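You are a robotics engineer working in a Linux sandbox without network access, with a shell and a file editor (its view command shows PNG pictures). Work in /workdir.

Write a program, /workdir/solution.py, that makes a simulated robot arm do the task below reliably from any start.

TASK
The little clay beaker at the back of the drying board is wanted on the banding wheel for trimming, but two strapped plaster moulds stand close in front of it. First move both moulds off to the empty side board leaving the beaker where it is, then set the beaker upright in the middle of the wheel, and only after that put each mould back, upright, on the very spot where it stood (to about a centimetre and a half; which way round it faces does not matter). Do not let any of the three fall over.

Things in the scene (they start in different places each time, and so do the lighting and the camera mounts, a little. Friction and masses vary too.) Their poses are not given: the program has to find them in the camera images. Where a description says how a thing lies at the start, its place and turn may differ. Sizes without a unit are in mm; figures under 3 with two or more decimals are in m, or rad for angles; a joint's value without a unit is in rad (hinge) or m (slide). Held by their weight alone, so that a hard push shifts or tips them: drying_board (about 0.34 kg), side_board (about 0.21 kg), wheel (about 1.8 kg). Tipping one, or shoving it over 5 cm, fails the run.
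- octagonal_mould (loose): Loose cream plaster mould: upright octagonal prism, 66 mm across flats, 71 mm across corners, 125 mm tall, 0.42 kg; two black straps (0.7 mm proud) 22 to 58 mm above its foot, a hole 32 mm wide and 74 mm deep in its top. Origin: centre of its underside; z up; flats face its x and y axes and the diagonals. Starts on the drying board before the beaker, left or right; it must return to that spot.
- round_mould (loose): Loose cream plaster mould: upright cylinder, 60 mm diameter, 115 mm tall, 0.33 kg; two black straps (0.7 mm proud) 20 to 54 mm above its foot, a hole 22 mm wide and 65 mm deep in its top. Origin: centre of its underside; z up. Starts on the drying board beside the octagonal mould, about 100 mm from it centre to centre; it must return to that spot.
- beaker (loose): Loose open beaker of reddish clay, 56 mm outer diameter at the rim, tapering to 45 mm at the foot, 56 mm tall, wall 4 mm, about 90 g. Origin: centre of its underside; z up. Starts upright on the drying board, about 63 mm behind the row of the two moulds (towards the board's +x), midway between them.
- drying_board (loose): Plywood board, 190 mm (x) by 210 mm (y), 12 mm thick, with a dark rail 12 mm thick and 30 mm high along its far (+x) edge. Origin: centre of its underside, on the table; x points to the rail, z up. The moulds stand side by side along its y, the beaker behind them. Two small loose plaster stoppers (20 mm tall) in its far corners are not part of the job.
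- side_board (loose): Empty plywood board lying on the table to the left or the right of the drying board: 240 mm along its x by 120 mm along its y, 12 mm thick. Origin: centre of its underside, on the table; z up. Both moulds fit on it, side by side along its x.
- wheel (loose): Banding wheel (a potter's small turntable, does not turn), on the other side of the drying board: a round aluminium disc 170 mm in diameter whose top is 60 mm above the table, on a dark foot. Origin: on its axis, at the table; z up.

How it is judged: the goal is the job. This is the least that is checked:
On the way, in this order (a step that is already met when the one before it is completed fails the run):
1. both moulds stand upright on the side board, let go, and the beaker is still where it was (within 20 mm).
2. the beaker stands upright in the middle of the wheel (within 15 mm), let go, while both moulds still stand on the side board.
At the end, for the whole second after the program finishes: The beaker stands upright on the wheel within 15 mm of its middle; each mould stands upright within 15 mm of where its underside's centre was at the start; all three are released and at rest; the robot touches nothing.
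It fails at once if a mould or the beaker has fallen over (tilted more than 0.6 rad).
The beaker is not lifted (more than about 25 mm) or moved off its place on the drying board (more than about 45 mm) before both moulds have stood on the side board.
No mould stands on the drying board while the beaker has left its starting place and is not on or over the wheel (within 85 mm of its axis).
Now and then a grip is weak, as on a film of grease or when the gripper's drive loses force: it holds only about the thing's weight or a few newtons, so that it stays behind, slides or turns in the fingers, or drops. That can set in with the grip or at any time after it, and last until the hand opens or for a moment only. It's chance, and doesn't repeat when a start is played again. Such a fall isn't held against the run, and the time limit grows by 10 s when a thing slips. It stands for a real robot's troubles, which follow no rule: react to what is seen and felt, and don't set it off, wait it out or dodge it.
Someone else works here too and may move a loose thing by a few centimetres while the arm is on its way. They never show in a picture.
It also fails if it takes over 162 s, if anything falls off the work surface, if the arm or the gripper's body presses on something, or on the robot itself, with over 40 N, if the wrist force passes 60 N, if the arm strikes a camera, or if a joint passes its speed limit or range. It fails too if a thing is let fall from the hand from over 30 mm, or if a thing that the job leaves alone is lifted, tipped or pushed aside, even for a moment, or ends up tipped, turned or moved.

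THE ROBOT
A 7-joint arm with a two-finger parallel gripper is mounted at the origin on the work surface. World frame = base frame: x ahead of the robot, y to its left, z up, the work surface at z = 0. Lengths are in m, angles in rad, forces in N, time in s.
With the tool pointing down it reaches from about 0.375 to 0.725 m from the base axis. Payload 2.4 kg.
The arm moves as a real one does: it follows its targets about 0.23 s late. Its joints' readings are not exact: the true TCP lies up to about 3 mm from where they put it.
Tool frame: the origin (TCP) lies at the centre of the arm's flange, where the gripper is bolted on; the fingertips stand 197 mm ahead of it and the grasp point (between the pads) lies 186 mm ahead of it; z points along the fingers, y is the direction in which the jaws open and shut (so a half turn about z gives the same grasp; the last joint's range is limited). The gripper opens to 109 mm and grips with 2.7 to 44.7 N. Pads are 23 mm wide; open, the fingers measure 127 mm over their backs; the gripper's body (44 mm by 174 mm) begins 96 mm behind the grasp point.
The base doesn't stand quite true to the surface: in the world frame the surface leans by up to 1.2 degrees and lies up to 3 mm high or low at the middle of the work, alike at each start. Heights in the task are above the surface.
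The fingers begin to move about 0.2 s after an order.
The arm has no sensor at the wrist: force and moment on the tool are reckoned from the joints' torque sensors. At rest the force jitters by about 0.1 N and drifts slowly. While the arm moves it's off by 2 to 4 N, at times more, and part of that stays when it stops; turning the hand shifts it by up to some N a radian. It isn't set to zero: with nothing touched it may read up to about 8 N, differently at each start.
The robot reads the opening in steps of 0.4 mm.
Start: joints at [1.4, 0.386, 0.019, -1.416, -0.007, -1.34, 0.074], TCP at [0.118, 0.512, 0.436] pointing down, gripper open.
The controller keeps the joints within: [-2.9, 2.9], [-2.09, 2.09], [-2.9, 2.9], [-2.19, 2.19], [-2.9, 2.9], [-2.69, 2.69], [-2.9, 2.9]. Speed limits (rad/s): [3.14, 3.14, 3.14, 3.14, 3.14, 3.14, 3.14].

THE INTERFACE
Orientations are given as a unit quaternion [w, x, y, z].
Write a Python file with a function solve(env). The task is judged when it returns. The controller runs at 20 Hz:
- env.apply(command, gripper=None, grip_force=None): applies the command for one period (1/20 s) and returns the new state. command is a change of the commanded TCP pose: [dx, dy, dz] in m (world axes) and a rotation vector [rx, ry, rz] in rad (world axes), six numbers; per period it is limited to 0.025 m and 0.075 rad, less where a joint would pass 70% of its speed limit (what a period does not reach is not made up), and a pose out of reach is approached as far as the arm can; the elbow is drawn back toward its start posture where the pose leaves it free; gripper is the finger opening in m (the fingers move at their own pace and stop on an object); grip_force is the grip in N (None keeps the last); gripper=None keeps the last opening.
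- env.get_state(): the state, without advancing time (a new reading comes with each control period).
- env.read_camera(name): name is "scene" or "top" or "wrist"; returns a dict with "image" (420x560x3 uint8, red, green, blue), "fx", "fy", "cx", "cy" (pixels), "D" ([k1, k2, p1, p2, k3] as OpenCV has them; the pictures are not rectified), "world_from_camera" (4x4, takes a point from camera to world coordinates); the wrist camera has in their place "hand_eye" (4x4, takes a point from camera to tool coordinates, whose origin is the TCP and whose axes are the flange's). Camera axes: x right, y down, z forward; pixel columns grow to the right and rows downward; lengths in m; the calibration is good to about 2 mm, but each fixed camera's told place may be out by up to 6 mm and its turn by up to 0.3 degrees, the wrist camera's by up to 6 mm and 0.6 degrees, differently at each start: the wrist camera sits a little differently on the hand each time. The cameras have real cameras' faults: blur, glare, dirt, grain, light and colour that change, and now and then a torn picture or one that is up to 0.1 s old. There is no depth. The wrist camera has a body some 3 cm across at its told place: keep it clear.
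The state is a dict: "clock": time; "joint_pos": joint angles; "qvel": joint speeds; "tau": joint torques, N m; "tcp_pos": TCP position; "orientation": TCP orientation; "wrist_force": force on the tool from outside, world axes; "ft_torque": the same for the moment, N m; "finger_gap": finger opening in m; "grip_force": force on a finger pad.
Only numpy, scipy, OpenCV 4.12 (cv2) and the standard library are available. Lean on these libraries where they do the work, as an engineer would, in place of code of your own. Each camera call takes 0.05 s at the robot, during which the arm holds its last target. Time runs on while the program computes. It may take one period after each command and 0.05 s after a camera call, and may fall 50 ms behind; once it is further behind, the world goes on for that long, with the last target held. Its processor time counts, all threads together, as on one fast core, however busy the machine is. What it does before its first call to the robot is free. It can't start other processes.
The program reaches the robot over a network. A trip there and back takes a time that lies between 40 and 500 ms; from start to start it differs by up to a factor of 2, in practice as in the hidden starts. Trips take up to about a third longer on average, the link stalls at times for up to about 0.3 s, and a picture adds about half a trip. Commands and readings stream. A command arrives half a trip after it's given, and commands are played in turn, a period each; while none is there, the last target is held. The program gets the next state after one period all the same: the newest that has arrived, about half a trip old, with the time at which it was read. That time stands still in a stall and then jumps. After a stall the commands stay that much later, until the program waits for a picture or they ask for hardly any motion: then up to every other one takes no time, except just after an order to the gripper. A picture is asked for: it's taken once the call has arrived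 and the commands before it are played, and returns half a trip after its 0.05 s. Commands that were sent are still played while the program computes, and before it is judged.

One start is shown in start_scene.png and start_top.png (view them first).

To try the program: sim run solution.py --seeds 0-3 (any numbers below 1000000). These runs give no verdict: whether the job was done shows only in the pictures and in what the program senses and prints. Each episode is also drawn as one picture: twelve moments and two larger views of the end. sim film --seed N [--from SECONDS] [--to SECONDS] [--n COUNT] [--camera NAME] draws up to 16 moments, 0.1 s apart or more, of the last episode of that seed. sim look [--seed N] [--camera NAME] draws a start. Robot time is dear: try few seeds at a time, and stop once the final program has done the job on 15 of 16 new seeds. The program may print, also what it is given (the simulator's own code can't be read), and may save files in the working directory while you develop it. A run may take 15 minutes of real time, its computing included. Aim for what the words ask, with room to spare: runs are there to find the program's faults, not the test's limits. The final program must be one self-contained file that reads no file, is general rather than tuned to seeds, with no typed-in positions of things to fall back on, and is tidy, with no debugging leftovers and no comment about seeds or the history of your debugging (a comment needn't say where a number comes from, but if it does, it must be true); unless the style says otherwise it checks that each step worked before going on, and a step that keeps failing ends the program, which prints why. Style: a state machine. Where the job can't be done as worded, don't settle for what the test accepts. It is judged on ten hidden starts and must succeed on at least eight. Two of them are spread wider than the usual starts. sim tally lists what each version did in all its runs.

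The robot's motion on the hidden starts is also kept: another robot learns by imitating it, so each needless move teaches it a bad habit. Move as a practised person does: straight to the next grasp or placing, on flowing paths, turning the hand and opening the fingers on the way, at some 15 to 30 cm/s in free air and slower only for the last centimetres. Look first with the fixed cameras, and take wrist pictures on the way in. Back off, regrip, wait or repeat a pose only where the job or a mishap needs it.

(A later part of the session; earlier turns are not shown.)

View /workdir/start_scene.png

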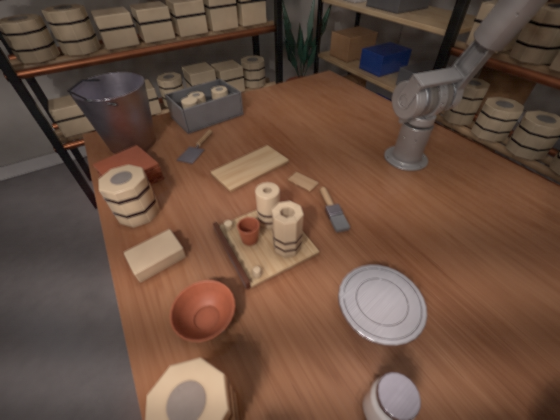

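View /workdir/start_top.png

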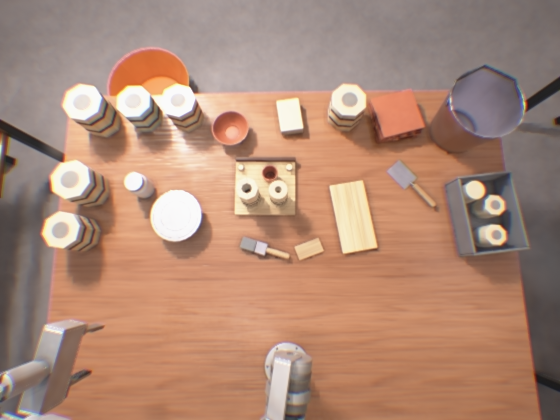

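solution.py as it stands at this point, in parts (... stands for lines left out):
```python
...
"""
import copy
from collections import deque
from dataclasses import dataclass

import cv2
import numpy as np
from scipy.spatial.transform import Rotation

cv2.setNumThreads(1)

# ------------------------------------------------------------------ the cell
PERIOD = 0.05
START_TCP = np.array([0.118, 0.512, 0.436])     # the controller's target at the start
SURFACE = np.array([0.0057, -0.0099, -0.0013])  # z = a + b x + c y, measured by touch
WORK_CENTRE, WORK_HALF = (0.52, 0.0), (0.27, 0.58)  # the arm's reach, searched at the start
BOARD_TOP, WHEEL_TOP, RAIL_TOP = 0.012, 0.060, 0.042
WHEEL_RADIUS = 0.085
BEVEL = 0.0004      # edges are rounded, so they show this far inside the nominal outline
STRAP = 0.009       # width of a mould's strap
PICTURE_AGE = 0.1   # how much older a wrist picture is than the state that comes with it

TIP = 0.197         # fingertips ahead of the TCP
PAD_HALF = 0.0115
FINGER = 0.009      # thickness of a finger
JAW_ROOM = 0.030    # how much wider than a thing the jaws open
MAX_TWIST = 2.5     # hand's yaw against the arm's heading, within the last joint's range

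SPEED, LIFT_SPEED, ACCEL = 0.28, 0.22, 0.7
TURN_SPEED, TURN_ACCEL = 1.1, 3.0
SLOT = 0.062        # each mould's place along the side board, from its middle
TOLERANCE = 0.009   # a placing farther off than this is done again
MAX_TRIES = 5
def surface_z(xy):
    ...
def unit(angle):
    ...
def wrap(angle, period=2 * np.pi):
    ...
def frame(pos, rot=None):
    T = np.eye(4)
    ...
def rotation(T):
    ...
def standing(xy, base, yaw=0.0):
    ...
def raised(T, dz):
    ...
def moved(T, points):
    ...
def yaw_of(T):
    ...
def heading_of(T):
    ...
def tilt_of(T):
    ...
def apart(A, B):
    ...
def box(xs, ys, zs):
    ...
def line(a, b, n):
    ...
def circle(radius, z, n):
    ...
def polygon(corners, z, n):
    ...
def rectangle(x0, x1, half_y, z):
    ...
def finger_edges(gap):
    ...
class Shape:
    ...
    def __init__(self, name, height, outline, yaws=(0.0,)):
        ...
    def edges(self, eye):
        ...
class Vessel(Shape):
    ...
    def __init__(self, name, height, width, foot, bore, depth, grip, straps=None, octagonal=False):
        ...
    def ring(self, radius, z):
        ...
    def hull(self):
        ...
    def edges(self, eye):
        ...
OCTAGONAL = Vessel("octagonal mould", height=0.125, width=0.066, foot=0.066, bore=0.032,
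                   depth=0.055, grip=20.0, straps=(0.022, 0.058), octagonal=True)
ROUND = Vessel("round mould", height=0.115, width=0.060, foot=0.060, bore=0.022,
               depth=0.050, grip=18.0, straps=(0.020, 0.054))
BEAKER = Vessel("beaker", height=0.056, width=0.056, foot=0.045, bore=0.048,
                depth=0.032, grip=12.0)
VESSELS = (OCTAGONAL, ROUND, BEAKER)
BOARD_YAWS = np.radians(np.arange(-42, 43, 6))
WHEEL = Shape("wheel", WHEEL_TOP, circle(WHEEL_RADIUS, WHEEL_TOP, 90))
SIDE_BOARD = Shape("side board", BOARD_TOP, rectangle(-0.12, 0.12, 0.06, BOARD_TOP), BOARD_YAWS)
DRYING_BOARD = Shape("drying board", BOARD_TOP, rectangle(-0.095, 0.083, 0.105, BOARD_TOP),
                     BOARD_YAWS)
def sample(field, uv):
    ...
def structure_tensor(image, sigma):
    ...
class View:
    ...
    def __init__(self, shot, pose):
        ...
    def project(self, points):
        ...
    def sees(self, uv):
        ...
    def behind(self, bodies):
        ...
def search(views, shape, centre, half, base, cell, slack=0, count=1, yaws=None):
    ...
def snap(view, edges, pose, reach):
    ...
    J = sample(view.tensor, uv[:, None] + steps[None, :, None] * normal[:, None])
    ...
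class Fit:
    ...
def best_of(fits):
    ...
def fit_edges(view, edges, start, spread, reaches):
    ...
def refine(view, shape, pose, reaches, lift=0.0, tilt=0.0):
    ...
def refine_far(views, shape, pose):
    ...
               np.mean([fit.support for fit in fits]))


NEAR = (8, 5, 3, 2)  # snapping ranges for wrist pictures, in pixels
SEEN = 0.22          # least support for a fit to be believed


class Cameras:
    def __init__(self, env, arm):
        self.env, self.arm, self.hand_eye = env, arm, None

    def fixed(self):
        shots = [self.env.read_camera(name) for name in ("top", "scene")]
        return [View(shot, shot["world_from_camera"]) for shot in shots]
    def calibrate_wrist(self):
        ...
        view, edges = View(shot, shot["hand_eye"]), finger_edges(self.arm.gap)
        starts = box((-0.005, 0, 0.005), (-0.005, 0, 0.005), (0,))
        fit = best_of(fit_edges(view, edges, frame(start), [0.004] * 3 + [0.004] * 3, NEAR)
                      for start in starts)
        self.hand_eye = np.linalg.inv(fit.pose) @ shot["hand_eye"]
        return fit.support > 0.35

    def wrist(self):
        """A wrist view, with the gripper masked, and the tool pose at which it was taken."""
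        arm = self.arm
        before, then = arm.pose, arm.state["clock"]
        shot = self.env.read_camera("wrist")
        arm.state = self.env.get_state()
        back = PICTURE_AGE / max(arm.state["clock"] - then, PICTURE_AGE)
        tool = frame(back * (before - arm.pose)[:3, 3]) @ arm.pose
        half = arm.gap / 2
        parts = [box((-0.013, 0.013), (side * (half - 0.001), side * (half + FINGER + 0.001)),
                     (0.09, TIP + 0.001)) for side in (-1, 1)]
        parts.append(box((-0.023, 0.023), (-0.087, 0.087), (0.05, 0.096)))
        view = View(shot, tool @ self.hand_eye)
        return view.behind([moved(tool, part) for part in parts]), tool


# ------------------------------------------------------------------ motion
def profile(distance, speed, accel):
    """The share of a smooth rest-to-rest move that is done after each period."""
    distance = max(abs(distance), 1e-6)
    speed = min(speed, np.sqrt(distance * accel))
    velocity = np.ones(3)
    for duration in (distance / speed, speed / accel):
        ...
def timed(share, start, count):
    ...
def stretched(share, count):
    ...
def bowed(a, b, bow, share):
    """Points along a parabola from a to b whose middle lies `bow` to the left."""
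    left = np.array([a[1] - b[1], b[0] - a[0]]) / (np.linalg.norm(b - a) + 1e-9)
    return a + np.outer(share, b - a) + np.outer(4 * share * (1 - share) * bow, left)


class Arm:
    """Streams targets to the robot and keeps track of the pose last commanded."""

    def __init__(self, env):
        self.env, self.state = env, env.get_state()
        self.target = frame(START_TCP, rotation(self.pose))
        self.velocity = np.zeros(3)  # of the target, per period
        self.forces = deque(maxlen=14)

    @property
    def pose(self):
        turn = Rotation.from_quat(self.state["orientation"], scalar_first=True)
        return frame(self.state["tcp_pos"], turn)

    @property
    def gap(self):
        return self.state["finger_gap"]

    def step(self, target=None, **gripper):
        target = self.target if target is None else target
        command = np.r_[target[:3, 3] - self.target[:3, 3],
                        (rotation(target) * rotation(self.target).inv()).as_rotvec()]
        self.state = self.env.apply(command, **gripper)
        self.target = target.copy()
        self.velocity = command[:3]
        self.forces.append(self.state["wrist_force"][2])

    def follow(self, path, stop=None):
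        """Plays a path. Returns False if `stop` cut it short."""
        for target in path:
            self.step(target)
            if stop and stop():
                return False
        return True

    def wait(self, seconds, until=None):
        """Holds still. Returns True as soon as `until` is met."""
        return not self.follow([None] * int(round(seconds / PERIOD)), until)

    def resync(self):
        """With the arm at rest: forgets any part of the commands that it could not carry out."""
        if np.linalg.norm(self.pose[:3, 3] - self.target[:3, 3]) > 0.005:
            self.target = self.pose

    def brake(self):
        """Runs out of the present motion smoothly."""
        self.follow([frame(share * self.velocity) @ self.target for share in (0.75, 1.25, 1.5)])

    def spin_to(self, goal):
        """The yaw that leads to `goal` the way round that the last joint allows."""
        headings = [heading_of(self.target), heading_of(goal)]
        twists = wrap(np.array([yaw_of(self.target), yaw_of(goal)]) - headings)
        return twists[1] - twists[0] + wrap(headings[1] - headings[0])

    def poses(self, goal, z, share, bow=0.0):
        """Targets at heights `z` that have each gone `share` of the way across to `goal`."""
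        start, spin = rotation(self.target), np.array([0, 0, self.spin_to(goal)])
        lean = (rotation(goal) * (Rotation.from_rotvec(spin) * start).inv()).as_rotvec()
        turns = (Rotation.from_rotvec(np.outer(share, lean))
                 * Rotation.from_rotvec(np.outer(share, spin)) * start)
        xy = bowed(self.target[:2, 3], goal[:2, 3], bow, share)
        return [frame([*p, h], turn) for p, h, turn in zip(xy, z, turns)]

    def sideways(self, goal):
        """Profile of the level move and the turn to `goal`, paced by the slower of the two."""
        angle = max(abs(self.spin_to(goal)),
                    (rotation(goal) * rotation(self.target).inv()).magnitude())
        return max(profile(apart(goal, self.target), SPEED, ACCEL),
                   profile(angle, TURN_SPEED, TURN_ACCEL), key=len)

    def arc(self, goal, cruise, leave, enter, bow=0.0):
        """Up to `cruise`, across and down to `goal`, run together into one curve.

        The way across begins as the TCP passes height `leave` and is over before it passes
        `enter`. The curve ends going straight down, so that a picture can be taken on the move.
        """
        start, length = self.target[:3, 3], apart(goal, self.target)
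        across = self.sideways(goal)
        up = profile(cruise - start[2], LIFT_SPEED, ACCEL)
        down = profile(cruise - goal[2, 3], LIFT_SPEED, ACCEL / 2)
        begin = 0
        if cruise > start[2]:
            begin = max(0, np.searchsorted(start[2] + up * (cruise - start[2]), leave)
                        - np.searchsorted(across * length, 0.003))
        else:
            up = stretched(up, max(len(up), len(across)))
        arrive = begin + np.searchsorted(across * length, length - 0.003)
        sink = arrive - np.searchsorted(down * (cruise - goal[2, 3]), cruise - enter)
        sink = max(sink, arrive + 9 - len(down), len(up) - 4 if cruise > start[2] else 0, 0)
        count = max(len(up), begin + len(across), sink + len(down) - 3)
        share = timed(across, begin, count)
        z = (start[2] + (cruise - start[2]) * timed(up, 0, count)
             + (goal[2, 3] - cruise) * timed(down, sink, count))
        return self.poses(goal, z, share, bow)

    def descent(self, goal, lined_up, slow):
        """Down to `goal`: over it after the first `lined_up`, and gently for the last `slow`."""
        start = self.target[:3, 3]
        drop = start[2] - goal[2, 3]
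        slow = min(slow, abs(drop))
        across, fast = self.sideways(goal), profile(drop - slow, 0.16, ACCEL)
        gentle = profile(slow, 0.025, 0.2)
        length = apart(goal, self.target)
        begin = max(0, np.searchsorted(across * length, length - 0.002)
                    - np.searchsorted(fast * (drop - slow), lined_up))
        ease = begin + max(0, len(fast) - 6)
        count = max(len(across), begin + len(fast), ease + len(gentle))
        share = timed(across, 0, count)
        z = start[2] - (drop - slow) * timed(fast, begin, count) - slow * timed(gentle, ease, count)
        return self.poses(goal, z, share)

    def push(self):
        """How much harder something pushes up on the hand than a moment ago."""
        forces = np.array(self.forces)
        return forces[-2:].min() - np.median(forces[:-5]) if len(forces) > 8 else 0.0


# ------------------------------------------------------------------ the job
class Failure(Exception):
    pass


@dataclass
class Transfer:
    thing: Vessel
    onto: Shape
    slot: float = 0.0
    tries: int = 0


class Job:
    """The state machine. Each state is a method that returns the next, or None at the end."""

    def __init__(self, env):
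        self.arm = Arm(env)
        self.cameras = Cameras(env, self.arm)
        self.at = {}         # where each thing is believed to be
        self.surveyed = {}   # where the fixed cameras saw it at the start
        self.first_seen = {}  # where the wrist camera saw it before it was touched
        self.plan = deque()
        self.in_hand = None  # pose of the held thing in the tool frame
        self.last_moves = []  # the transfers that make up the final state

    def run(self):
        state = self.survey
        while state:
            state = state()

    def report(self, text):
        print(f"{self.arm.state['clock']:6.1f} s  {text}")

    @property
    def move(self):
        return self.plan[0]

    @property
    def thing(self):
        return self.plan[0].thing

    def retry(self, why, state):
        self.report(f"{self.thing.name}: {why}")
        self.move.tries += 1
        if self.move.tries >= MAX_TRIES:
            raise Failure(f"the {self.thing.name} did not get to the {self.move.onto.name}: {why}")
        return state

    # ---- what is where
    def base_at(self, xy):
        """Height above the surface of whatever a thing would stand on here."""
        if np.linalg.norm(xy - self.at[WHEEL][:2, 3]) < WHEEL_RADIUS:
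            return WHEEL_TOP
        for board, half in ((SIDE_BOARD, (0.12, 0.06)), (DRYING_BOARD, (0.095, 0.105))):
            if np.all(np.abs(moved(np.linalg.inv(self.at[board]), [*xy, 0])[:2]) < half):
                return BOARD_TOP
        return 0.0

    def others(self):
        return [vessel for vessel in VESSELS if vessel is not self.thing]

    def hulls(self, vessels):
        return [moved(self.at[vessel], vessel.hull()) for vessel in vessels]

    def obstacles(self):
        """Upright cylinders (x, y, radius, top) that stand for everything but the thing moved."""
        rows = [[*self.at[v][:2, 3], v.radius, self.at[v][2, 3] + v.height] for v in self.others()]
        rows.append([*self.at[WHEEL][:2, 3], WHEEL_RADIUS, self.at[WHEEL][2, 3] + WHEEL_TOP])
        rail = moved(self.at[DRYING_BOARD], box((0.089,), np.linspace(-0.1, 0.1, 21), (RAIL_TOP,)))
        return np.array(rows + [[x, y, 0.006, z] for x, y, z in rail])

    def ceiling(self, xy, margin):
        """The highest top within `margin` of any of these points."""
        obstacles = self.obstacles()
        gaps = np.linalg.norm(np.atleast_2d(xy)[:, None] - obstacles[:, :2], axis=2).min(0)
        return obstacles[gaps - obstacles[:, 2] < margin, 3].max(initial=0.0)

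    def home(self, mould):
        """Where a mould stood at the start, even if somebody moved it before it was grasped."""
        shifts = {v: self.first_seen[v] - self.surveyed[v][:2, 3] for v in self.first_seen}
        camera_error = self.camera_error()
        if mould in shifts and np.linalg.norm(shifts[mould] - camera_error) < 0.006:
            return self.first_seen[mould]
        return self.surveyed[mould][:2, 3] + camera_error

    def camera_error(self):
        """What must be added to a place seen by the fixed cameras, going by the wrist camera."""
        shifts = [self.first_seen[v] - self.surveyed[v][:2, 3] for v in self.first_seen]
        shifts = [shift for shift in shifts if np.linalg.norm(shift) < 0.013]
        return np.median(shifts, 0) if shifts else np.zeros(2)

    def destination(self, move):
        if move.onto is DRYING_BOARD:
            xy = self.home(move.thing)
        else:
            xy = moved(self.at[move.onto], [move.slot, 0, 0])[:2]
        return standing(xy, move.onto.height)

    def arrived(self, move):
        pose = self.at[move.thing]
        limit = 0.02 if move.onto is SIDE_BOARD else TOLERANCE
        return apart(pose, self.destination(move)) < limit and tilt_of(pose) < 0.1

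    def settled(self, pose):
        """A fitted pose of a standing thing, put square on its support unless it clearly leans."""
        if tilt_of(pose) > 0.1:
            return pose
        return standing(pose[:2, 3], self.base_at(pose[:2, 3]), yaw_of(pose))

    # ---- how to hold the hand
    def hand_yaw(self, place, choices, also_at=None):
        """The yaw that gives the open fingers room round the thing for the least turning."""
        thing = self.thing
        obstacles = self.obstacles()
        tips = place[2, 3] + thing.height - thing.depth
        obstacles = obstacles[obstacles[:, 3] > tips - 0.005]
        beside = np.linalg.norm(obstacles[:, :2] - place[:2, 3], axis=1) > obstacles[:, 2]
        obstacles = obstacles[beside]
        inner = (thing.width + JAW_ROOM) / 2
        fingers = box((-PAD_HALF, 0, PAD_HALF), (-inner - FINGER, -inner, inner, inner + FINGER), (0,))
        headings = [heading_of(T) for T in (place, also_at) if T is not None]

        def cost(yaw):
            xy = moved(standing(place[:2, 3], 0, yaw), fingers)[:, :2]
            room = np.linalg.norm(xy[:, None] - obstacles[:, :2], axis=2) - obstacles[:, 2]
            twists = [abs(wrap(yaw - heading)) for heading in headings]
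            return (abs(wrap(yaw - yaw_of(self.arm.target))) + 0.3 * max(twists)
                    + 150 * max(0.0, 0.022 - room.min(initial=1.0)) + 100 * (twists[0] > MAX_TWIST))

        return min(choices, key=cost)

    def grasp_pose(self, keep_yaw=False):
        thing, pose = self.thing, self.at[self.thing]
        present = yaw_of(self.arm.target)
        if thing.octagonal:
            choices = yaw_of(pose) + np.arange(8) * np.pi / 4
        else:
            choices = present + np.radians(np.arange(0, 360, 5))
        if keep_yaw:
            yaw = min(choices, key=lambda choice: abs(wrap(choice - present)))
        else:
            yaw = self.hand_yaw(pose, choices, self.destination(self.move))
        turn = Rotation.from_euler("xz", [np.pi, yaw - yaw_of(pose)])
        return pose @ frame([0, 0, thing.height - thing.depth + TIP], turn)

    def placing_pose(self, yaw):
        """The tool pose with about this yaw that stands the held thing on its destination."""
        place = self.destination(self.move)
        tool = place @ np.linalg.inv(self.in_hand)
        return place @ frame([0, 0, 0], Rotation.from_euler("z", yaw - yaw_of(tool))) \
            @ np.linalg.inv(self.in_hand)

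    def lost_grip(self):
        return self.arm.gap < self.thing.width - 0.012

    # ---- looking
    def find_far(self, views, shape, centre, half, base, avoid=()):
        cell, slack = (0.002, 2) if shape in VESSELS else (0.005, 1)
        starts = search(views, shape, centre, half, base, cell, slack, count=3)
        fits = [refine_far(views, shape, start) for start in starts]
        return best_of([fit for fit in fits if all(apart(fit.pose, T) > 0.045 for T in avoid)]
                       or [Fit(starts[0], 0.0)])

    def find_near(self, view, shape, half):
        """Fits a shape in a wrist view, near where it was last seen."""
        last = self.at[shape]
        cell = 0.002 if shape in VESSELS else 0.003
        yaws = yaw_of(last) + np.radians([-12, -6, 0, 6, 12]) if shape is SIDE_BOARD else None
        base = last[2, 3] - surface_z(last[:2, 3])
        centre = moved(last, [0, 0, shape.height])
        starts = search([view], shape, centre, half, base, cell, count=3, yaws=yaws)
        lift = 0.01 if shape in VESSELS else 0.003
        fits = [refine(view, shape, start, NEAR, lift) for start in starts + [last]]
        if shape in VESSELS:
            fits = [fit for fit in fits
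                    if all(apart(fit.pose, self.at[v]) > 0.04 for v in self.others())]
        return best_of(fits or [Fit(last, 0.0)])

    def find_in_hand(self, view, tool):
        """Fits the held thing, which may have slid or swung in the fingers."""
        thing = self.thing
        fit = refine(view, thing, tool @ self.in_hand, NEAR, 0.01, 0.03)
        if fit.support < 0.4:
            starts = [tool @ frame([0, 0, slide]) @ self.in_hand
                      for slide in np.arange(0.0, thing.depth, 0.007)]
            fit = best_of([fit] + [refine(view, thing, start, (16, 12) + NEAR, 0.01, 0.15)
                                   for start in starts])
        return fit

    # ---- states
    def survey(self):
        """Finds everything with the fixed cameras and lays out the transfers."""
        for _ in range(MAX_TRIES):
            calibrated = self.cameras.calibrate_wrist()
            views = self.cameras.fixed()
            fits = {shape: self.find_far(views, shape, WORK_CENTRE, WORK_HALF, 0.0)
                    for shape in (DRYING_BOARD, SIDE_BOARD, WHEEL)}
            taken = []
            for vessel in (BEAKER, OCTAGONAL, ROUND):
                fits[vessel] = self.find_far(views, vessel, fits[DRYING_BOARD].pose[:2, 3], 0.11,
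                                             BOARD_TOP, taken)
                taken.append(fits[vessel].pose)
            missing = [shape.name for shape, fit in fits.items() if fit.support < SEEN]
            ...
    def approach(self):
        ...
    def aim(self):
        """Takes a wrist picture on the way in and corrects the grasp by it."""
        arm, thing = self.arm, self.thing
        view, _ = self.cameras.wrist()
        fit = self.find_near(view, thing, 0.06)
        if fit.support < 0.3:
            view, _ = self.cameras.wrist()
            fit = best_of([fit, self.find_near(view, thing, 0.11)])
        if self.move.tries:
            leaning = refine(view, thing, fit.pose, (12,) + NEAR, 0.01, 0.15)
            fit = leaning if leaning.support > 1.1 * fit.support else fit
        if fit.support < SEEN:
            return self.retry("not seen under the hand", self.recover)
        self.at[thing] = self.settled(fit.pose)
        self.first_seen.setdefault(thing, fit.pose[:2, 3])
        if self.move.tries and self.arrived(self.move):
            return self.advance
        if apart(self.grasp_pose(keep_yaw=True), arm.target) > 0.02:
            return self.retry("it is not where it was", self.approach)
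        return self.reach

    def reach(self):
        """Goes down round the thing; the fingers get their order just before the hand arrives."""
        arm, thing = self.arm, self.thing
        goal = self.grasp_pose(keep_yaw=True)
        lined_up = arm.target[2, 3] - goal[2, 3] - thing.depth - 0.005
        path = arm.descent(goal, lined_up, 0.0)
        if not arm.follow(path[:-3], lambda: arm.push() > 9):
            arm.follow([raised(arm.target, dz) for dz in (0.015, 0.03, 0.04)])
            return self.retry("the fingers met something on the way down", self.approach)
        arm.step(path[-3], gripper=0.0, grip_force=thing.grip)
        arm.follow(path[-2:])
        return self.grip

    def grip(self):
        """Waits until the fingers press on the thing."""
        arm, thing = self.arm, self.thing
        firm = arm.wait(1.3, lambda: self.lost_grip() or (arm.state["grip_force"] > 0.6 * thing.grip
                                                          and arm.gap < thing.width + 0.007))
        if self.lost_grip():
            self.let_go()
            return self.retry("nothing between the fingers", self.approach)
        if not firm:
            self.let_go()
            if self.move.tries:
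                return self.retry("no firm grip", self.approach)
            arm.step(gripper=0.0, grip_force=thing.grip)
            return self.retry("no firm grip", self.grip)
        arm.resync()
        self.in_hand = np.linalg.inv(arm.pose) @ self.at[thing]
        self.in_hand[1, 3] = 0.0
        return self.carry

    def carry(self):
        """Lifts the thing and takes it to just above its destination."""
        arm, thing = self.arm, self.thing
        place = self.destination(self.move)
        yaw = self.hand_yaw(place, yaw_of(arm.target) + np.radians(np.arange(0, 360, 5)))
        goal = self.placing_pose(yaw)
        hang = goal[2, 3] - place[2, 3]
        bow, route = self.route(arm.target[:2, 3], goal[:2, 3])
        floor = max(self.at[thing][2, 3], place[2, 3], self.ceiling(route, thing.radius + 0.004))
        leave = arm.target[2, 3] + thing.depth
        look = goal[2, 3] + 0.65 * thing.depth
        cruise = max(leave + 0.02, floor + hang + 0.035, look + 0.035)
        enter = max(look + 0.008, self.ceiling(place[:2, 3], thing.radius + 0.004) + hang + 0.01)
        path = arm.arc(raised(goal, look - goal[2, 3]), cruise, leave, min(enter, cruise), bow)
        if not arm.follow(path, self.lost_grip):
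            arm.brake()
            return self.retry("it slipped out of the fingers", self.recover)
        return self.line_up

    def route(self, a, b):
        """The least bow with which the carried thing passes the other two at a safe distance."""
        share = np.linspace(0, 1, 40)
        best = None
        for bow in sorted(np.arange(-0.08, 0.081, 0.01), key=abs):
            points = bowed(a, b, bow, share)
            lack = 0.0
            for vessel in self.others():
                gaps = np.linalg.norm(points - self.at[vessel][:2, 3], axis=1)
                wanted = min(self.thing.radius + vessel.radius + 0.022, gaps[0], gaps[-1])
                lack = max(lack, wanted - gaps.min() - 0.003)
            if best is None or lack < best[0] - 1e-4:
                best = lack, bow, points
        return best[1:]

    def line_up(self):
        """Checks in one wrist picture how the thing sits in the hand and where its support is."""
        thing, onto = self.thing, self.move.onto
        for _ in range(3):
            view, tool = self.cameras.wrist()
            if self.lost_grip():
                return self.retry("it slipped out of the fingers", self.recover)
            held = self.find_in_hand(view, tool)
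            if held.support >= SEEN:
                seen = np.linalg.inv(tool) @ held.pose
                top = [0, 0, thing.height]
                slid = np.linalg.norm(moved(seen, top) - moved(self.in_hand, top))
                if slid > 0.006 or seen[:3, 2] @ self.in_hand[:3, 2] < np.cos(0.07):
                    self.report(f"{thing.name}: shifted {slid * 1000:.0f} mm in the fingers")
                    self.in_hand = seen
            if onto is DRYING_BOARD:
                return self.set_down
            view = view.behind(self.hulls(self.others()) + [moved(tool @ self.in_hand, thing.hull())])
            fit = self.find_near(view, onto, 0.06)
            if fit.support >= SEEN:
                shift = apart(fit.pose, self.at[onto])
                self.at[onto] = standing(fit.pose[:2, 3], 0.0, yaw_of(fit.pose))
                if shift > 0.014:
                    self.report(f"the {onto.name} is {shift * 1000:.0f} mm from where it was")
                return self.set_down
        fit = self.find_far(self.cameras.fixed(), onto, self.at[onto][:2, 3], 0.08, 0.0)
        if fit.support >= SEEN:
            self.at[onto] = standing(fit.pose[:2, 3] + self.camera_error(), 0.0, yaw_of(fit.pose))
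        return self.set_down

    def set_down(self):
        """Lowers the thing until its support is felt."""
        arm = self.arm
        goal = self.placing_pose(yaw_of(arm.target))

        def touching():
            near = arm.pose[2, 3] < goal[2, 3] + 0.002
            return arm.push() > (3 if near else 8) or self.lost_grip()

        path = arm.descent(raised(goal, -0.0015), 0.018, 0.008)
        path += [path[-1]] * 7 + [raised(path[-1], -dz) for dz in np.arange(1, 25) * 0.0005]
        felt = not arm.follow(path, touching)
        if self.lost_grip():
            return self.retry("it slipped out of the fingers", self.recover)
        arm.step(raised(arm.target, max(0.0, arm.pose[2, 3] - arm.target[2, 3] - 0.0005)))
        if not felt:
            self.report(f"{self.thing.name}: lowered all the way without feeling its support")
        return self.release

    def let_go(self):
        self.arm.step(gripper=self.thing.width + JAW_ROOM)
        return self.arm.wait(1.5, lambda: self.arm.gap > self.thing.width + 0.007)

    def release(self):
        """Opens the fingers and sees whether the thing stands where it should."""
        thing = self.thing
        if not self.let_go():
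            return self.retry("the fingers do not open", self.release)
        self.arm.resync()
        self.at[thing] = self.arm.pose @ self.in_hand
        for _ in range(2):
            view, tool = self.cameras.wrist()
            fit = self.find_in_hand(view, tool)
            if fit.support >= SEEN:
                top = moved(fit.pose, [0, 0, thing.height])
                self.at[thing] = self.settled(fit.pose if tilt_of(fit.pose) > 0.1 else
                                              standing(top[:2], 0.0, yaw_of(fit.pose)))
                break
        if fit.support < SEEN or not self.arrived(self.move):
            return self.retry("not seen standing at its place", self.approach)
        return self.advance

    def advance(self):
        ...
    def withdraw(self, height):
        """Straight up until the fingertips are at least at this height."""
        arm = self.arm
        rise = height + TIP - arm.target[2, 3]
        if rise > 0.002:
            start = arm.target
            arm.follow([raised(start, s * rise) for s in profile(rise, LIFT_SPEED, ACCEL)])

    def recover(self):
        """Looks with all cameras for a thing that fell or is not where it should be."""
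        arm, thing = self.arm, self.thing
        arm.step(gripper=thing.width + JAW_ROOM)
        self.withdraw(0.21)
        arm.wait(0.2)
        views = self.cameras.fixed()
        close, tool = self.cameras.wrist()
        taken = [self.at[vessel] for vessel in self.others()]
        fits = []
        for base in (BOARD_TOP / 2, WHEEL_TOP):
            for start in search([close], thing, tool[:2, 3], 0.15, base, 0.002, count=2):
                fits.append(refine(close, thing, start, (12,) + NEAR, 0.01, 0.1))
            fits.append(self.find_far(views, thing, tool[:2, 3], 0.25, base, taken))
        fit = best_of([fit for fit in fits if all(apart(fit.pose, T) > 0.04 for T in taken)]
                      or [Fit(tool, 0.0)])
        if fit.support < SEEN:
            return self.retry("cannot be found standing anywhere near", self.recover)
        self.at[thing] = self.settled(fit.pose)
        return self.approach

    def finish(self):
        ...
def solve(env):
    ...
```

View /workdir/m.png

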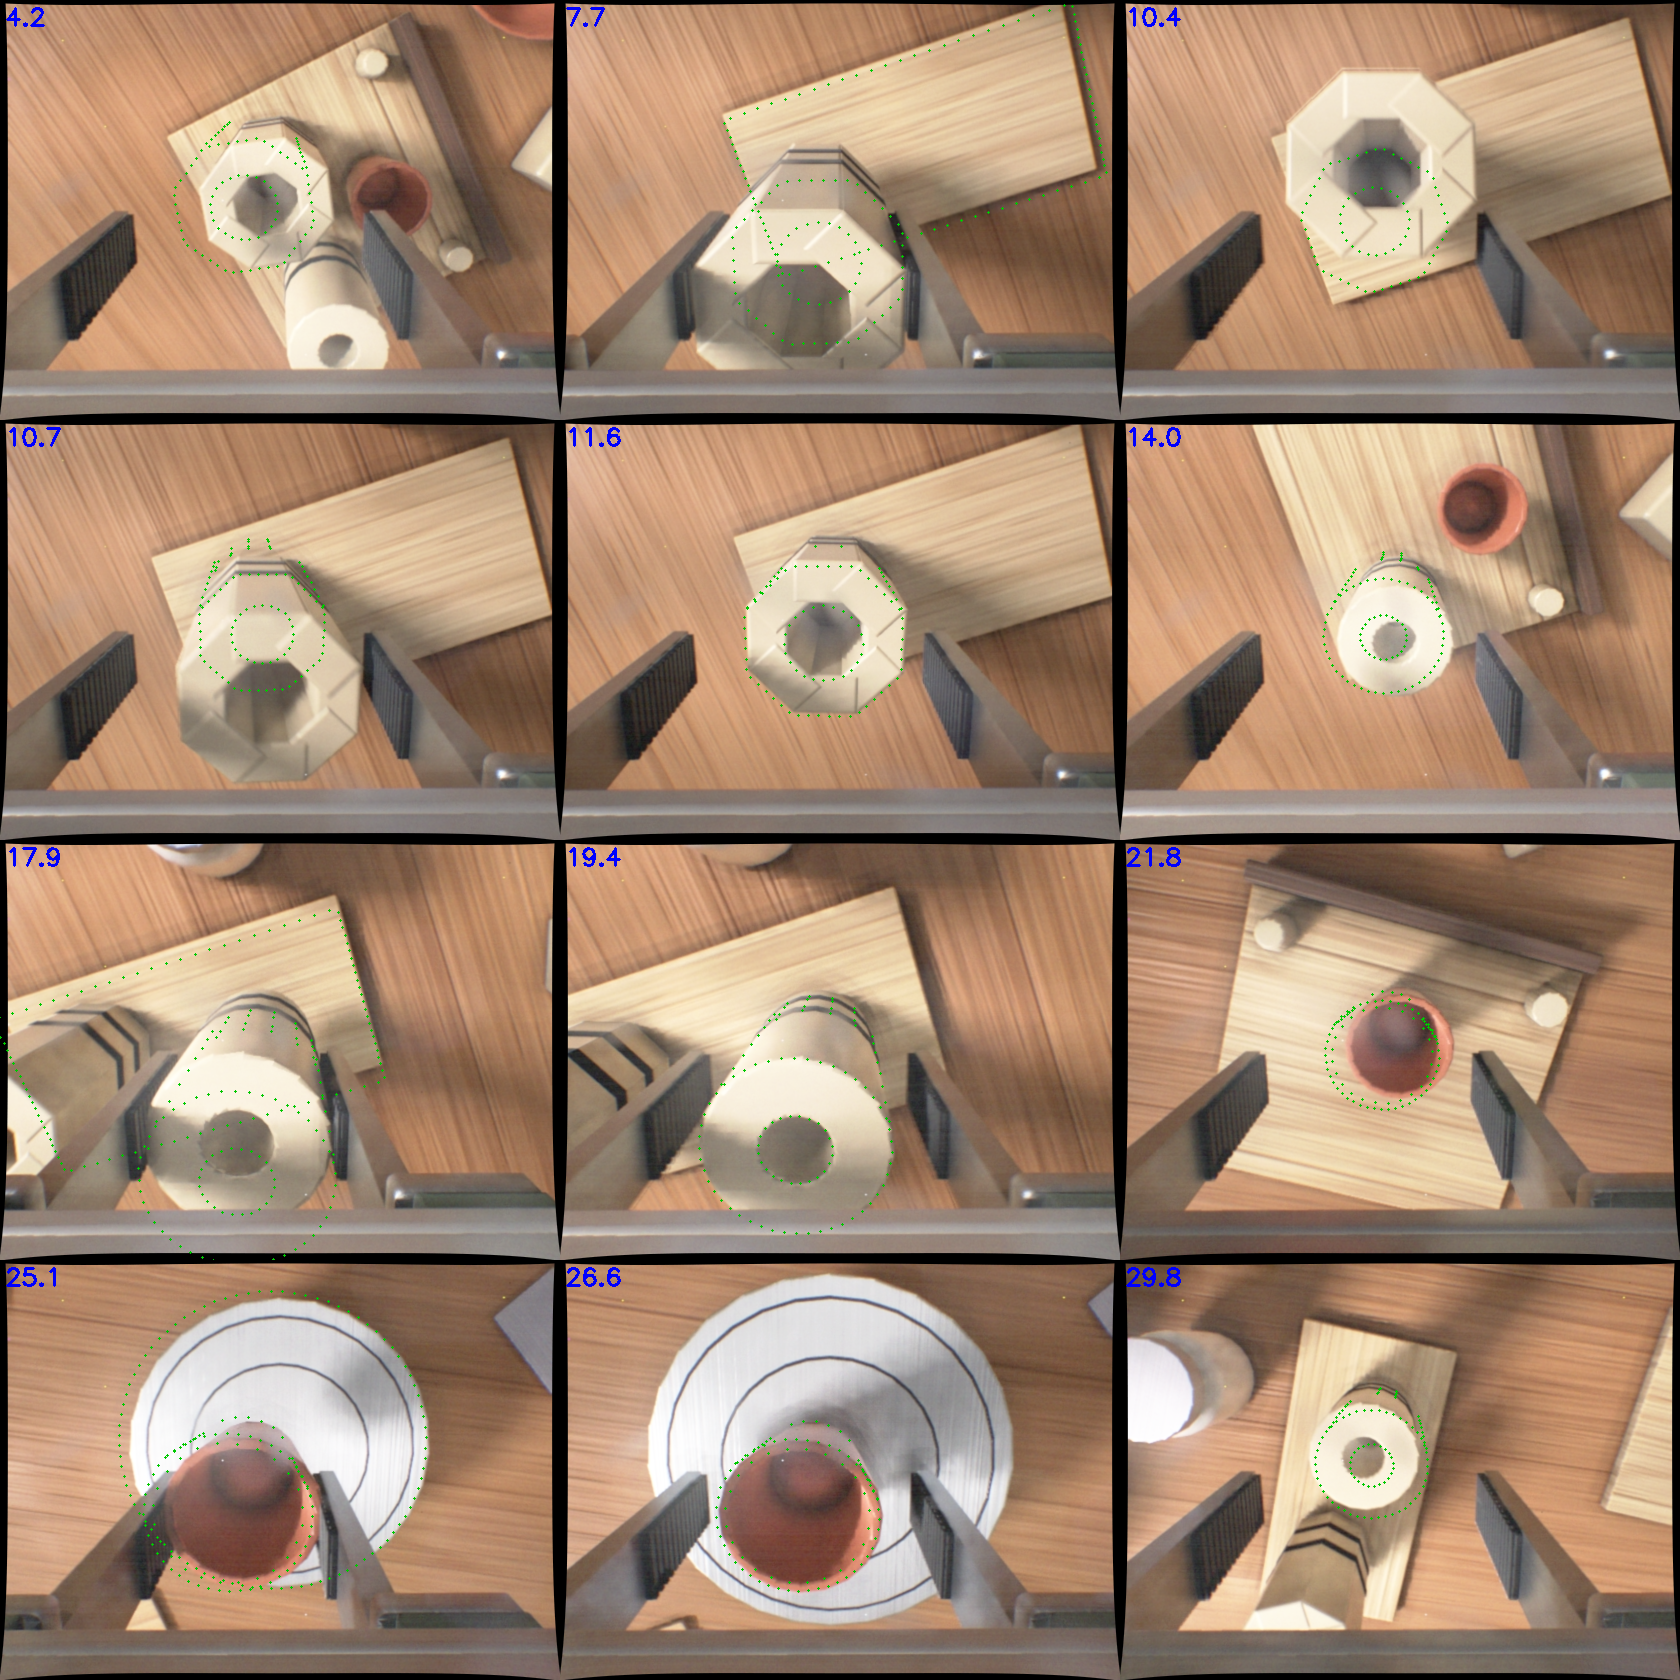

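```bash
cd /workdir; cat > t5.py <<'E'
import pickle,sys
from solution import *
from scipy.interpolate import PchipInterpolator,CubicSpline
SH={s.name:s for s in VESSELS+(WHEEL,SIDE_BOARD,DRYING_BOARD)}
np.set_printoptions(precision=1,suppress=True,linewidth=170)
for tag in ['31994179','31660899','34655770','32676880']:
    L=pickle.load(open('logs/%s.pkl'%tag,'rb'));he=[e[5] for e in L if e[0]=='f'][0]
    S={e[3]['clock']:e[3]['tcp_pos'] for e in L if e[0] in 'ac'};ts=np.array(sorted(S));P=np.array([S[t] for t in ts]);sp=CubicSpline(ts,P)
    truth={};st=None
    for e in L:
        if e[0]=='s':st=e[1]
        if e[0]=='c' and e[1]=='wrist':
            c,s=e[2],e[3];tool=frame(s['tcp_pos'],Rotation.from_quat(s['orientation'],scalar_first=True));v=View(c,tool@he)
        if e[0]=='f' and st=='release': truth[e[2]]=e[3] if e[4]>.3 else None
        if e[0]=='f' and st=='aim':
            sh=SH[e[2]];t=s['clock']
            f=best_of(refine(v,sh,raised(T,-.01),(12,)+NEAR,.02) for T in search([v],sh,e[3][:2,3],.02,0.003,.002,count=2))
            dz=f.pose[2,3]-surface_z(f.pose[:2,3])-.012
            ages=np.arange(0,.3,.005);age=ages[np.argmin(np.abs(sp(t-ages)[:,2]-tool[2,3]+dz))]
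            o='%5.1f %-16s sup %.2f dz %5.1f age %.2f hshift@age %s'%(t,e[2],f.support,dz*1000,age,(sp(t-age)-tool[:3,3])[:2]*1000)
            if truth.get(e[2]) is not None:
                tr=moved(truth[e[2]],[0,0,sh.height*.8])[:2]
                o+=' err raw %s spline %s used %s'%((f.pose[:2,3]-tr)*1000,(f.pose[:2,3]+(sp(t-age)-tool[:3,3])[:2]-tr)*1000,(e[3][:2,3]-tr)*1000)
            print(o)
E
python3 t5.py
```

```text
  4.3 octagonal mould  sup 0.46 dz  -6.2 age 0.09 hshift@age [-2.7  1. ]
 12.5 round mould      sup 0.52 dz  -7.2 age 0.12 hshift@age [-1.4  1.6]
 20.3 beaker           sup 0.46 dz -10.3 age 0.09 hshift@age [-1.3  2.3]
 28.7 round mould      sup 0.51 dz -10.3 age 0.13 hshift@age [-1.3 -5.3] err raw [1.  4.7] spline [-0.3 -0.6] used [-0.5 -3.4]
 37.0 octagonal mould  sup 0.53 dz  -5.4 age 0.10 hshift@age [ 0.4 -0.4] err raw [-1.   0.4] spline [-0.6 -0. ] used [ 2.4 -5.7]
  3.7 octagonal mould  sup 0.45 dz  -7.6 age 0.10 hshift@age [-2.6  0.6]
 11.6 round mould      sup 0.47 dz -12.1 age 0.14 hshift@age [-1.1  5. ]
 19.2 beaker           sup 0.48 dz -11.2 age 0.10 hshift@age [-1.   3.7]
 27.2 round mould      sup 0.47 dz -10.9 age 0.14 hshift@age [-1.  -6.4] err raw [-0.6  4.1] spline [-1.6 -2.3] used [-1.2 -1.7]
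 35.2 octagonal mould  sup 0.53 dz  -1.1 age 0.03 hshift@age [ 0.  -0.1] err raw [-0.3  0.4] spline [-0.2  0.3] used [ 1.4 -4.3]
  4.2 octagonal mould  sup 0.46 dz  -5.1 age 0.07 hshift@age [-2.1  0.5]
 11.6 octagonal mould  sup 0.47 dz   0.7 age 0.14 hshift@age [-1.5 -1.8]
 14.0 round mould      sup 0.46 dz -11.0 age 0.13 hshift@age [-2.3  4.9]
 21.8 beaker           sup 0.28 dz -19.8 age 0.17 hshift@age [-1.6  7.9]
 29.8 round mould      sup 0.53 dz -10.8 age 0.14 hshift@age [-1.7 -4.8] err raw [-0.5  4.4] spline [-2.1 -0.3] used [-1.7 -0.7]
 37.9 octagonal mould  sup 0.47 dz  -7.0 age 0.10 hshift@age [ 0.8 -3.3]
  3.9 round mould      sup 0.34 dz -10.0 age 0.13 hshift@age [-4.9  3.1]
 10.9 octagonal mould  sup 0.28 dz  -4.3 age 0.06 hshift@age [-1.5 -2. ]
 11.0 octagonal mould  sup 0.30 dz  -3.3 age 0.06 hshift@age [-0.2 -0.6]
 18.0 beaker           sup 0.39 dz -40.1 age 0.29 hshift@age [-10.2 -23.5]
 22.8 beaker           sup 0.38 dz -21.1 age 0.21 hshift@age [-2.3  6.8]
 31.5 octagonal mould  sup 0.35 dz  -5.9 age 0.07 hshift@age [-0.7  2. ] err raw [-0.3 -1.1] spline [-1.   0.9] used [-1.4  9.3]
 38.8 round mould      sup 0.44 dz  -9.2 age 0.10 hshift@age [2.4 3.7] err raw [-3.8 -0.6] spline [-1.4  3.1] used [-1.2  3.6]
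```

```bash
cd /workdir; cat > edlib.py <<'E'
s=open('solution.py').read()
def rep(a,b):
    global s
    assert s.count(a)==1,(s.count(a),a)
    s=s.replace(a,b)
def between(a,b,new):
    global s
    assert s.count(a)==1,(s.count(a),a)
    i=s.index(a);j=s.index(b,i); s=s[:i]+new+s[j:]
def save(): open('solution.py','w').write(s)
E
cat > ed.py <<'E'
from edlib import *
rep("from scipy.spatial","from scipy.interpolate import CubicSpline\nfrom scipy.spatial")
rep("PICTURE_AGE = 0.1   # how much older a wrist picture is than the state that comes with it\n",
"PICTURE_AGE = 0.1   # how much older a wrist picture usually is than the state that comes with it\nPICTURE_AGES = np.arange(0.03, 0.24, 0.01)\n")
between("    def wrist(self):","# ------------------------------------------------------------------ motion",'''    def wrist(self):
        shot = self.env.read_camera("wrist")
        self.arm.observe(self.env.get_state())
        return WristView(shot, self.hand_eye, self.arm)


''')
rep("class Cameras:",'''class WristView(View):
    """A wrist picture with the gripper masked out, and where the tool was when it was taken."""

    def __init__(self, shot, hand_eye, arm):
        self.tool = frame(arm.position_ago(PICTURE_AGE), rotation(arm.pose))
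        self.track = arm.position_ago(PICTURE_AGES) - self.tool[:3, 3]
        super().__init__(shot, self.tool @ hand_eye)
        inner, outer = arm.gap / 2 - 0.001, arm.gap / 2 + FINGER + 0.001
        parts = [box((-0.013, 0.013), (side * inner, side * outer), (0.09, TIP + 0.001))
                 for side in (-1, 1)] + [box((-0.023, 0.023), (-0.087, 0.087), (0.05, 0.096))]
        self.clear = self.behind([moved(self.tool, part) for part in parts]).clear

    def retimed(self, pose, height):
        """Corrects a fitted pose for the picture's true age. The hand is going down, so that age
        shows in how far below its known `height` the thing appears."""
        cost = (((pose[2, 3] + self.track[:, 2] - height) / 0.002) ** 2
                + ((PICTURE_AGES - PICTURE_AGE) / 0.05) ** 2)
        return frame(self.track[np.argmin(cost)]) @ pose

    def in_tool_frame(self):
        view = copy.copy(self)
        view.P, view.eye = self.P @ self.tool, moved(np.linalg.inv(self.tool), self.eye)
        return view


class Cameras:''')
rep('''        self.env, self.state = env, env.get_state()
''','''        self.env, self.history = env, deque(maxlen=5)
        self.observe(env.get_state())
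''')
rep('''    @property
    def pose(self):''','''    def observe(self, state):
        self.state = state
        if not self.history or state["clock"] > self.history[-1]["clock"] + 0.02:
            self.history.append(state)

    def position_ago(self, age):
        times = [state["clock"] for state in self.history]
        track = CubicSpline(times, [state["tcp_pos"] for state in self.history],
                            bc_type="natural")
        return track(np.clip(self.state["clock"] - age, times[0], times[-1]))

    @property
    def pose(self):''')
rep("self.state = self.env.apply(command, **gripper)","self.observe(self.env.apply(command, **gripper))")
rep('"""With the arm at rest: forgets','"""With the arm free and at rest: forgets')
rep("arrive + 9 - len(down)","arrive + 11 - len(down)")
between("    def find_near(","    # ---- states",'''    def find_near(self, view, shape, half):
        """Fits a standing thing in a wrist view, within `half` of where it was last seen."""
        last = self.at[shape]
        cell = 0.002 if shape in VESSELS else 0.003
        yaws = yaw_of(last) + np.radians([-12, -6, 0, 6, 12]) if shape is SIDE_BOARD else None
        base = last[2, 3] - surface_z(last[:2, 3])
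        centre = moved(last, [0, 0, shape.height])
        starts = search([view], shape, centre, half, base, cell, count=3, yaws=yaws)
        fits = [refine(view, shape, start, NEAR, lift=0.01) for start in starts + [last]]
        if shape in VESSELS:
            fits = [fit for fit in fits
                    if all(apart(fit.pose, self.at[v]) > 0.04 for v in self.others())]
        fit = best_of(fits or [Fit(last, 0.0)])
        return Fit(view.retimed(fit.pose, last[2, 3]), fit.support)

    def find_in_hand(self, view):
        """The held thing in the tool frame. Between the pads it can only slide and swing."""
        thing, view = self.thing, view.in_tool_frame()
        pads = frame([0, 0, GRASP])

        def fit_from(side, slide, swing, swing_spread):
            change = frame([side, 0, slide], Rotation.from_euler("y", swing))
            start = pads @ change @ np.linalg.inv(pads) @ self.in_hand
            edges = thing.edges(moved(np.linalg.inv(start), view.eye))
            spread = [0.01, 0.001, 0.005, 0.002, swing_spread, 0.05 * thing.octagonal]
            return fit_edges(view, edges, start, spread, (12,) + NEAR)

        firm = best_of(fit_from(side, 0, 0, 0.004) for side in (-0.005, 0, 0.005))
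        if firm.support > 0.38:
            return firm
        loose = best_of(fit_from(0, slide, swing, 0.1) for swing in (-0.25, -0.12, 0, 0.12, 0.25)
                        for slide in np.arange(0, thing.depth - 0.005, 0.009))
        return loose if loose.support > firm.support + 0.1 else firm

''')
rep("PAD_HALF = 0.0115","GRASP = 0.186       # middle of the pads ahead of the TCP\nPAD_HALF = 0.0115")
rep('''        view, _ = self.cameras.wrist()
        fit = self.find_near(view, thing, 0.06)
        if fit.support < 0.3:
            view, _ = self.cameras.wrist()
''','''        view = self.cameras.wrist()
        fit = self.find_near(view, thing, 0.06)
        if fit.support < 0.25:
            view = self.cameras.wrist()
''')
rep('''        """Goes down round the thing; the fingers get their order just before the hand arrives."""''','''        """Goes down round the thing."""''')
rep("arm.follow(path[:-3], lambda","arm.follow(path[:-1], lambda")
rep('''        arm.step(path[-3], gripper=0.0, grip_force=thing.grip)
        arm.follow(path[-2:])
''','''        arm.target_on_arrival = None
''')
rep("        arm.target_on_arrival = None\n","")
rep("arm.follow(path[:-1], lambda","arm.follow(path, lambda")
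rep('''        """Waits until the fingers press on the thing."""
        arm, thing = self.arm, self.thing
''','''        """Closes the fingers and waits until they press on the thing."""
        arm, thing = self.arm, self.thing
        arm.step(gripper=0.0, grip_force=thing.grip)
''')
between("        firm = arm.wait(1.3","        self.in_hand = np",'''        firm = arm.wait(1.3, lambda: self.lost_grip()
                        or (not self.weak_grip() and arm.gap < thing.width + 0.007))
        if self.lost_grip():
            self.let_go()
            return self.retry("nothing between the fingers", self.approach)
        if not firm:
            self.let_go()
            return self.retry("no firm grip", self.approach if self.move.tries else self.grip)
''')
rep('''    # ---- looking''','''    def weak_grip(self):
        return self.arm.state["grip_force"] < 0.6 * self.thing.grip

    # ---- looking''')
between("        if not arm.follow(path, self.lost_grip):","    def route(",'''        start = arm.target
        lifting = sum(apart(T, start) < 0.01 for T in path)
        if not arm.follow(path[:lifting], lambda: self.weak_grip() or self.lost_grip()):
            if self.weak_grip() and not self.lost_grip():
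                arm.brake()
                self.lower(start, 0.008)
                self.let_go()
                return self.retry("the grip gave way while lifting", self.approach)
        if self.lost_grip() or not arm.follow(path[lifting:], self.lost_grip):
            arm.brake()
            return self.retry("it slipped out of the fingers", self.recover)
        return self.line_up

''')
between('''        for _ in range(3):
            view, tool''',"            fit = self.find_near(view, onto",'''        self.slid = 0.0
        for _ in range(3):
            view = self.cameras.wrist()
            if self.lost_grip():
                return self.retry("it slipped out of the fingers", self.recover)
            self.update_in_hand(self.find_in_hand(view))
            if onto is DRYING_BOARD:
                return self.set_down
            held = moved(view.tool @ self.in_hand, thing.hull())
            view = view.behind(self.hulls(self.others()) + [held])
''')
between("    def set_down(self):","    def let_go(",'''    def update_in_hand(self, fit):
        if fit.support < 0.3:
            return
        top = [0, 0, self.thing.height]
        shift = moved(fit.pose, top) - moved(self.in_hand, top)
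        if shift[2] > 0.006 or fit.pose[:3, 2] @ self.in_hand[:3, 2] < np.cos(0.07):
            self.report(f"{self.thing.name}: it has slid {shift[2] * 1000:.0f} mm in the fingers")
            self.in_hand = fit.pose
        else:
            self.in_hand = frame([shift[0], 0, 0]) @ self.in_hand

    def lower(self, goal, further):
        """Goes down to `goal`, and up to `further` beyond, until the thing's support is felt."""
        arm = self.arm

        def touching():
            near = arm.pose[2, 3] < goal[2, 3] + 0.003
            return arm.push() > (3 if near else 8) or self.lost_grip()

        path = arm.descent(raised(goal, -0.0015), 0.018, 0.008)
        path += [path[-1]] * 6 + [raised(path[-1], -dz) for dz in np.arange(0, further, 0.0008)]
        felt = not arm.follow(path, touching)
        arm.step(raised(arm.target, max(0.0, arm.pose[2, 3] - arm.target[2, 3] - 0.0005)))
        return felt

    def set_down(self):
        """Stands the thing on its destination. It is let go only once it is supported."""
        thing = self.thing
        goal = self.placing_pose(yaw_of(self.arm.target))
        unslid = self.destination(self.move)[2, 3] + thing.height - thing.depth + TIP
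        felt = self.lower(goal, max(goal[2, 3] - unslid, 0.0) + 0.008)
        if self.lost_grip():
            return self.retry("it slipped out of the fingers", self.recover)
        if not felt:
            # A weak grip slides along the thing instead of pressing it down.
            self.report(f"{thing.name}: lowered past its support's height without feeling it")
        return self.release

''')
rep("        self.slid = 0.0\n","")
between("        self.arm.resync()\n","        if fit.support < SEEN or not self.arrived",'''        self.at[thing] = self.settled(self.arm.pose @ self.in_hand)
        for _ in range(2):
            fit = self.find_near(self.cameras.wrist(), thing, 0.015)
            if fit.support >= SEEN:
                self.at[thing] = self.settled(fit.pose)
                break
        self.arm.resync()
''')
rep("        close, tool = self.cameras.wrist()\n","        close = self.cameras.wrist()\n        tool = close.tool\n")
save()
E
python3 ed.py
cat > t6.py <<'E'
import pickle,sys,types,time
from solution import *
SH={s.name:s for s in VESSELS+(WHEEL,SIDE_BOARD,DRYING_BOARD)}
np.set_printoptions(precision=1,suppress=True,linewidth=170)
for tag in ['32101248','31994179','31660899','34655770','32676880']:
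    L=pickle.load(open('logs/%s.pkl'%tag,'rb'));he=[e[5] for e in L if e[0]=='f'][0]
    env=types.SimpleNamespace(get_state=lambda:L[1][3]); job=Job(env)
    for e in L:
        if e[0]=='s':st=e[1]
        if e[0] in 'ac': job.arm.observe(e[3])
        if e[0]=='c' and e[1]=='wrist' and st!='survey': v=WristView(e[2],he,job.arm)
        if e[0]=='f' and e[1]=='find_in_hand' and st=='line_up':
            sh=SH[e[2]];job.plan=deque([Transfer(sh,WHEEL)]);o='%.1f %-16s'%(job.arm.state['clock'],sh.name)
            for sl,sw in((0,0),(.008,0),(.02,0),(0,.2),(.015,-.15)):
                nom=frame([0,0,TIP-sh.depth+sh.height],Rotation.from_euler('x',np.pi))
                p=frame([0,0,GRASP]);job.in_hand=p@np.linalg.inv(frame([0,0,sl],Rotation.from_euler('y',sw)))@np.linalg.inv(p)@nom
                t=time.time();f=job.find_in_hand(v);top=[0,0,sh.height]
                o+=' | %.2f %s %3.0f'%(f.support,(moved(f.pose,top)-moved(nom,top))[[0,2]]*1000,np.degrees(f.pose[0,2]))
            print(o,'%.2fs'%(time.time()-t))
E
python3 t6.py
```

```text
7.6 round mould      | 0.47 [0.7 3.9]   0 | 0.48 [0.8 3.6]   0 | 0.47 [0.1 5.1]  -0 | 0.48 [0.5 4.5]  -1 | 0.47 [-0.2  5.9]  -0 0.16s
15.5 octagonal mould  | 0.42 [-5.4  3.4]  -0 | 0.42 [-5.   1.5]  -0 | 0.40 [-3.4 -4.6]   0 | 0.37 [-5.2  3.2]  -2 | 0.41 [-3.1 -1.5]  -0 0.16s
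23.2 beaker           | 0.51 [-1.2  0.3]   0 | 0.52 [-1.2 -0.1]   0 | 0.43 [ 0.7 -7.3]   0 | 0.49 [-0.7 -5.2]  11 | 0.51 [-1.3  0.4]   0 0.05s
32.1 octagonal mould  | 0.48 [1.2 0.8]   0 | 0.49 [1.4 0. ]   0 | 0.39 [ 3.8 -7.6]  -0 | 0.46 [ 0.6 -0.1]  11 | 0.50 [1.  2.4]  -0 0.16s
39.9 round mould      | 0.46 [3.4 4.6]   0 | 0.46 [3.7 3.7]   0 | 0.46 [3.  5.7]   0 | 0.38 [2.9 3.9]  11 | 0.47 [3.4 4.5]   0 0.09s
7.8 octagonal mould  | 0.45 [-2.3  1.1]  -0 | 0.43 [-1.7 -0.6]   0 | 0.41 [ -0.3 -11.2]   0 | 0.41 [-1.5 -0.6]  -0 | 0.44 [-1.4 -1.2]   0 0.09s
16.2 round mould      | 0.50 [-4.9  3.9]   0 | 0.50 [-4.9  3.7]   0 | 0.40 [-1.4 -4.3]   0 | 0.52 [-4.2  2.4]  -1 | 0.50 [-4.5  3.1]  -1 0.09s
23.7 beaker           | 0.44 [-0.4 -1.6]   0 | 0.45 [-0.9  0.8]   0 | 0.49 [ 1.  -6.6]   1 | 0.39 [-1.1 -1.1]  11 | 0.45 [-1.3  2.8]   0 0.05s
32.4 round mould      | 0.51 [2.4 2.9]  -0 | 0.50 [2.5 2.6]  -0 | 0.51 [1.8 4.7]  -0 | 0.40 [1.3 3.9]  11 | 0.52 [2.1 3.9]  -0 0.11s
40.3 octagonal mould  | 0.44 [ 2.  -0.9]   0 | 0.44 [0.4 3.2]   0 | 0.38 [  3.8 -12.4]   0 | 0.48 [-0.5  4.9]  -1 | 0.49 [-0.7  5.8]  -1 0.12s
7.5 octagonal mould  | 0.49 [-2.3  2.5]   0 | 0.48 [-2.   1.6]   0 | 0.37 [ -0.1 -10.4]   0 | 0.48 [-1.6  0.8]   0 | 0.50 [-4.6  6.3]  -1 0.15s
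15.1 round mould      | 0.49 [-3.2  5.7]   0 | 0.49 [-2.6  4.4]   0 | 0.45 [ 0.2 -2.3]   0 | 0.45 [-2.4  2.3]  11 | 0.50 [-1.9  2.8]   1 0.15s
22.5 beaker           | 0.52 [0.2 3.1]   0 | 0.51 [0.4 2.4]   0 | 0.50 [ 2.6 -7.4]   4 | 0.45 [0.1 0.5]  11 | 0.52 [-0.   3.9]   1 0.08s
30.8 round mould      | 0.47 [0.1 4. ]   0 | 0.47 [0.3 3.4]   0 | 0.49 [0.3 3.6]   0 | 0.38 [-0.6  3.8]  11 | 0.51 [0.4 3.1]   1 0.16s
38.5 octagonal mould  | 0.48 [1.2 1.7]   0 | 0.48 [1.4 1. ]   0 | 0.46 [ 1.7 -0.4]   0 | 0.44 [ 1.2 -0.9]  11 | 0.51 [1.6 0.8]   1 0.17s
7.7 octagonal mould  | 0.48 [-4.4  2. ]   0 | 0.49 [-4.1  0.7]   0 | 0.41 [-3.1 -2.6]   0 | 0.41 [-3.7  0.1]  -1 | 0.46 [-4.   0.7]   0 0.16s
17.9 round mould      | 0.45 [-3.6 -0.1]  -0 | 0.44 [-3.3 -0.9]  -0 | 0.40 [-2.2 -3.5]   0 | 0.37 [-3.1 -0.7]  -1 | 0.44 [-3.3 -0.8]  -0 0.15s
25.1 beaker           | 0.45 [ 5.5 -0.9]  -0 | 0.43 [ 7.2 -9.5]   0 | 0.35 [  8.6 -19.3]  -0 | 0.30 [3.8 4.8]  11 | 0.43 [5.2 0.1]   0 0.08s
33.5 round mould      | 0.36 [2.4 0.6]  -0 | 0.36 [ 2.7 -0.1]   0 | 0.37 [0.2 6.1]  -2 | 0.31 [-0.4  5.6]  11 | 0.37 [0.4 5.7]  -1 0.15s
41.3 octagonal mould  | 0.36 [1.4 3.3]  -0 | 0.34 [ 3.6 -1.4]   0 | 0.32 [ 3.6 -6.9]   0 | 0.38 [2.5 1.3]   1 | 0.38 [2.9 0.3]   1 0.15s
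7.1 round mould      | 0.43 [-2.3  5.4]  -0 | 0.41 [-1.9  4.2]   0 | 0.36 [ 0.3 -0.9]   0 | 0.43 [-2.8  6.6]  -0 | 0.44 [-3.3  7.7]  -1 0.14s
14.4 octagonal mould  | 0.43 [0.5 3.2]  -0 | 0.35 [-0.2  3.9]   0 | 0.45 [-0.5  5.6]  -0 | 0.44 [0.1 3.8]  -0 | 0.45 [-0.3  5. ]  -0 0.14s
26.4 beaker           | 0.45 [0.7 3.4]   0 | 0.48 [0.2 4.9]   4 | 0.49 [ 2.7 -5.9]   5 | 0.43 [-0.9  8.3]  11 | 0.46 [0.3 4.9]   4 0.08s
35.1 octagonal mould  | 0.44 [1.4 2.9]   0 | 0.43 [1.2 1.4]  -0 | 0.46 [2.2 0.2]   1 | 0.47 [2.  1.2]   1 | 0.47 [1.8 1.7]   0 0.15s
42.1 round mould      | 0.42 [0.9 0.3]   0 | 0.42 [ 1.  -0.2]   0 | 0.39 [ 1.7 -2.6]   0 | 0.33 [-0.3  1.3]  11 | 0.42 [0.4 1.4]  -0 0.15s
```

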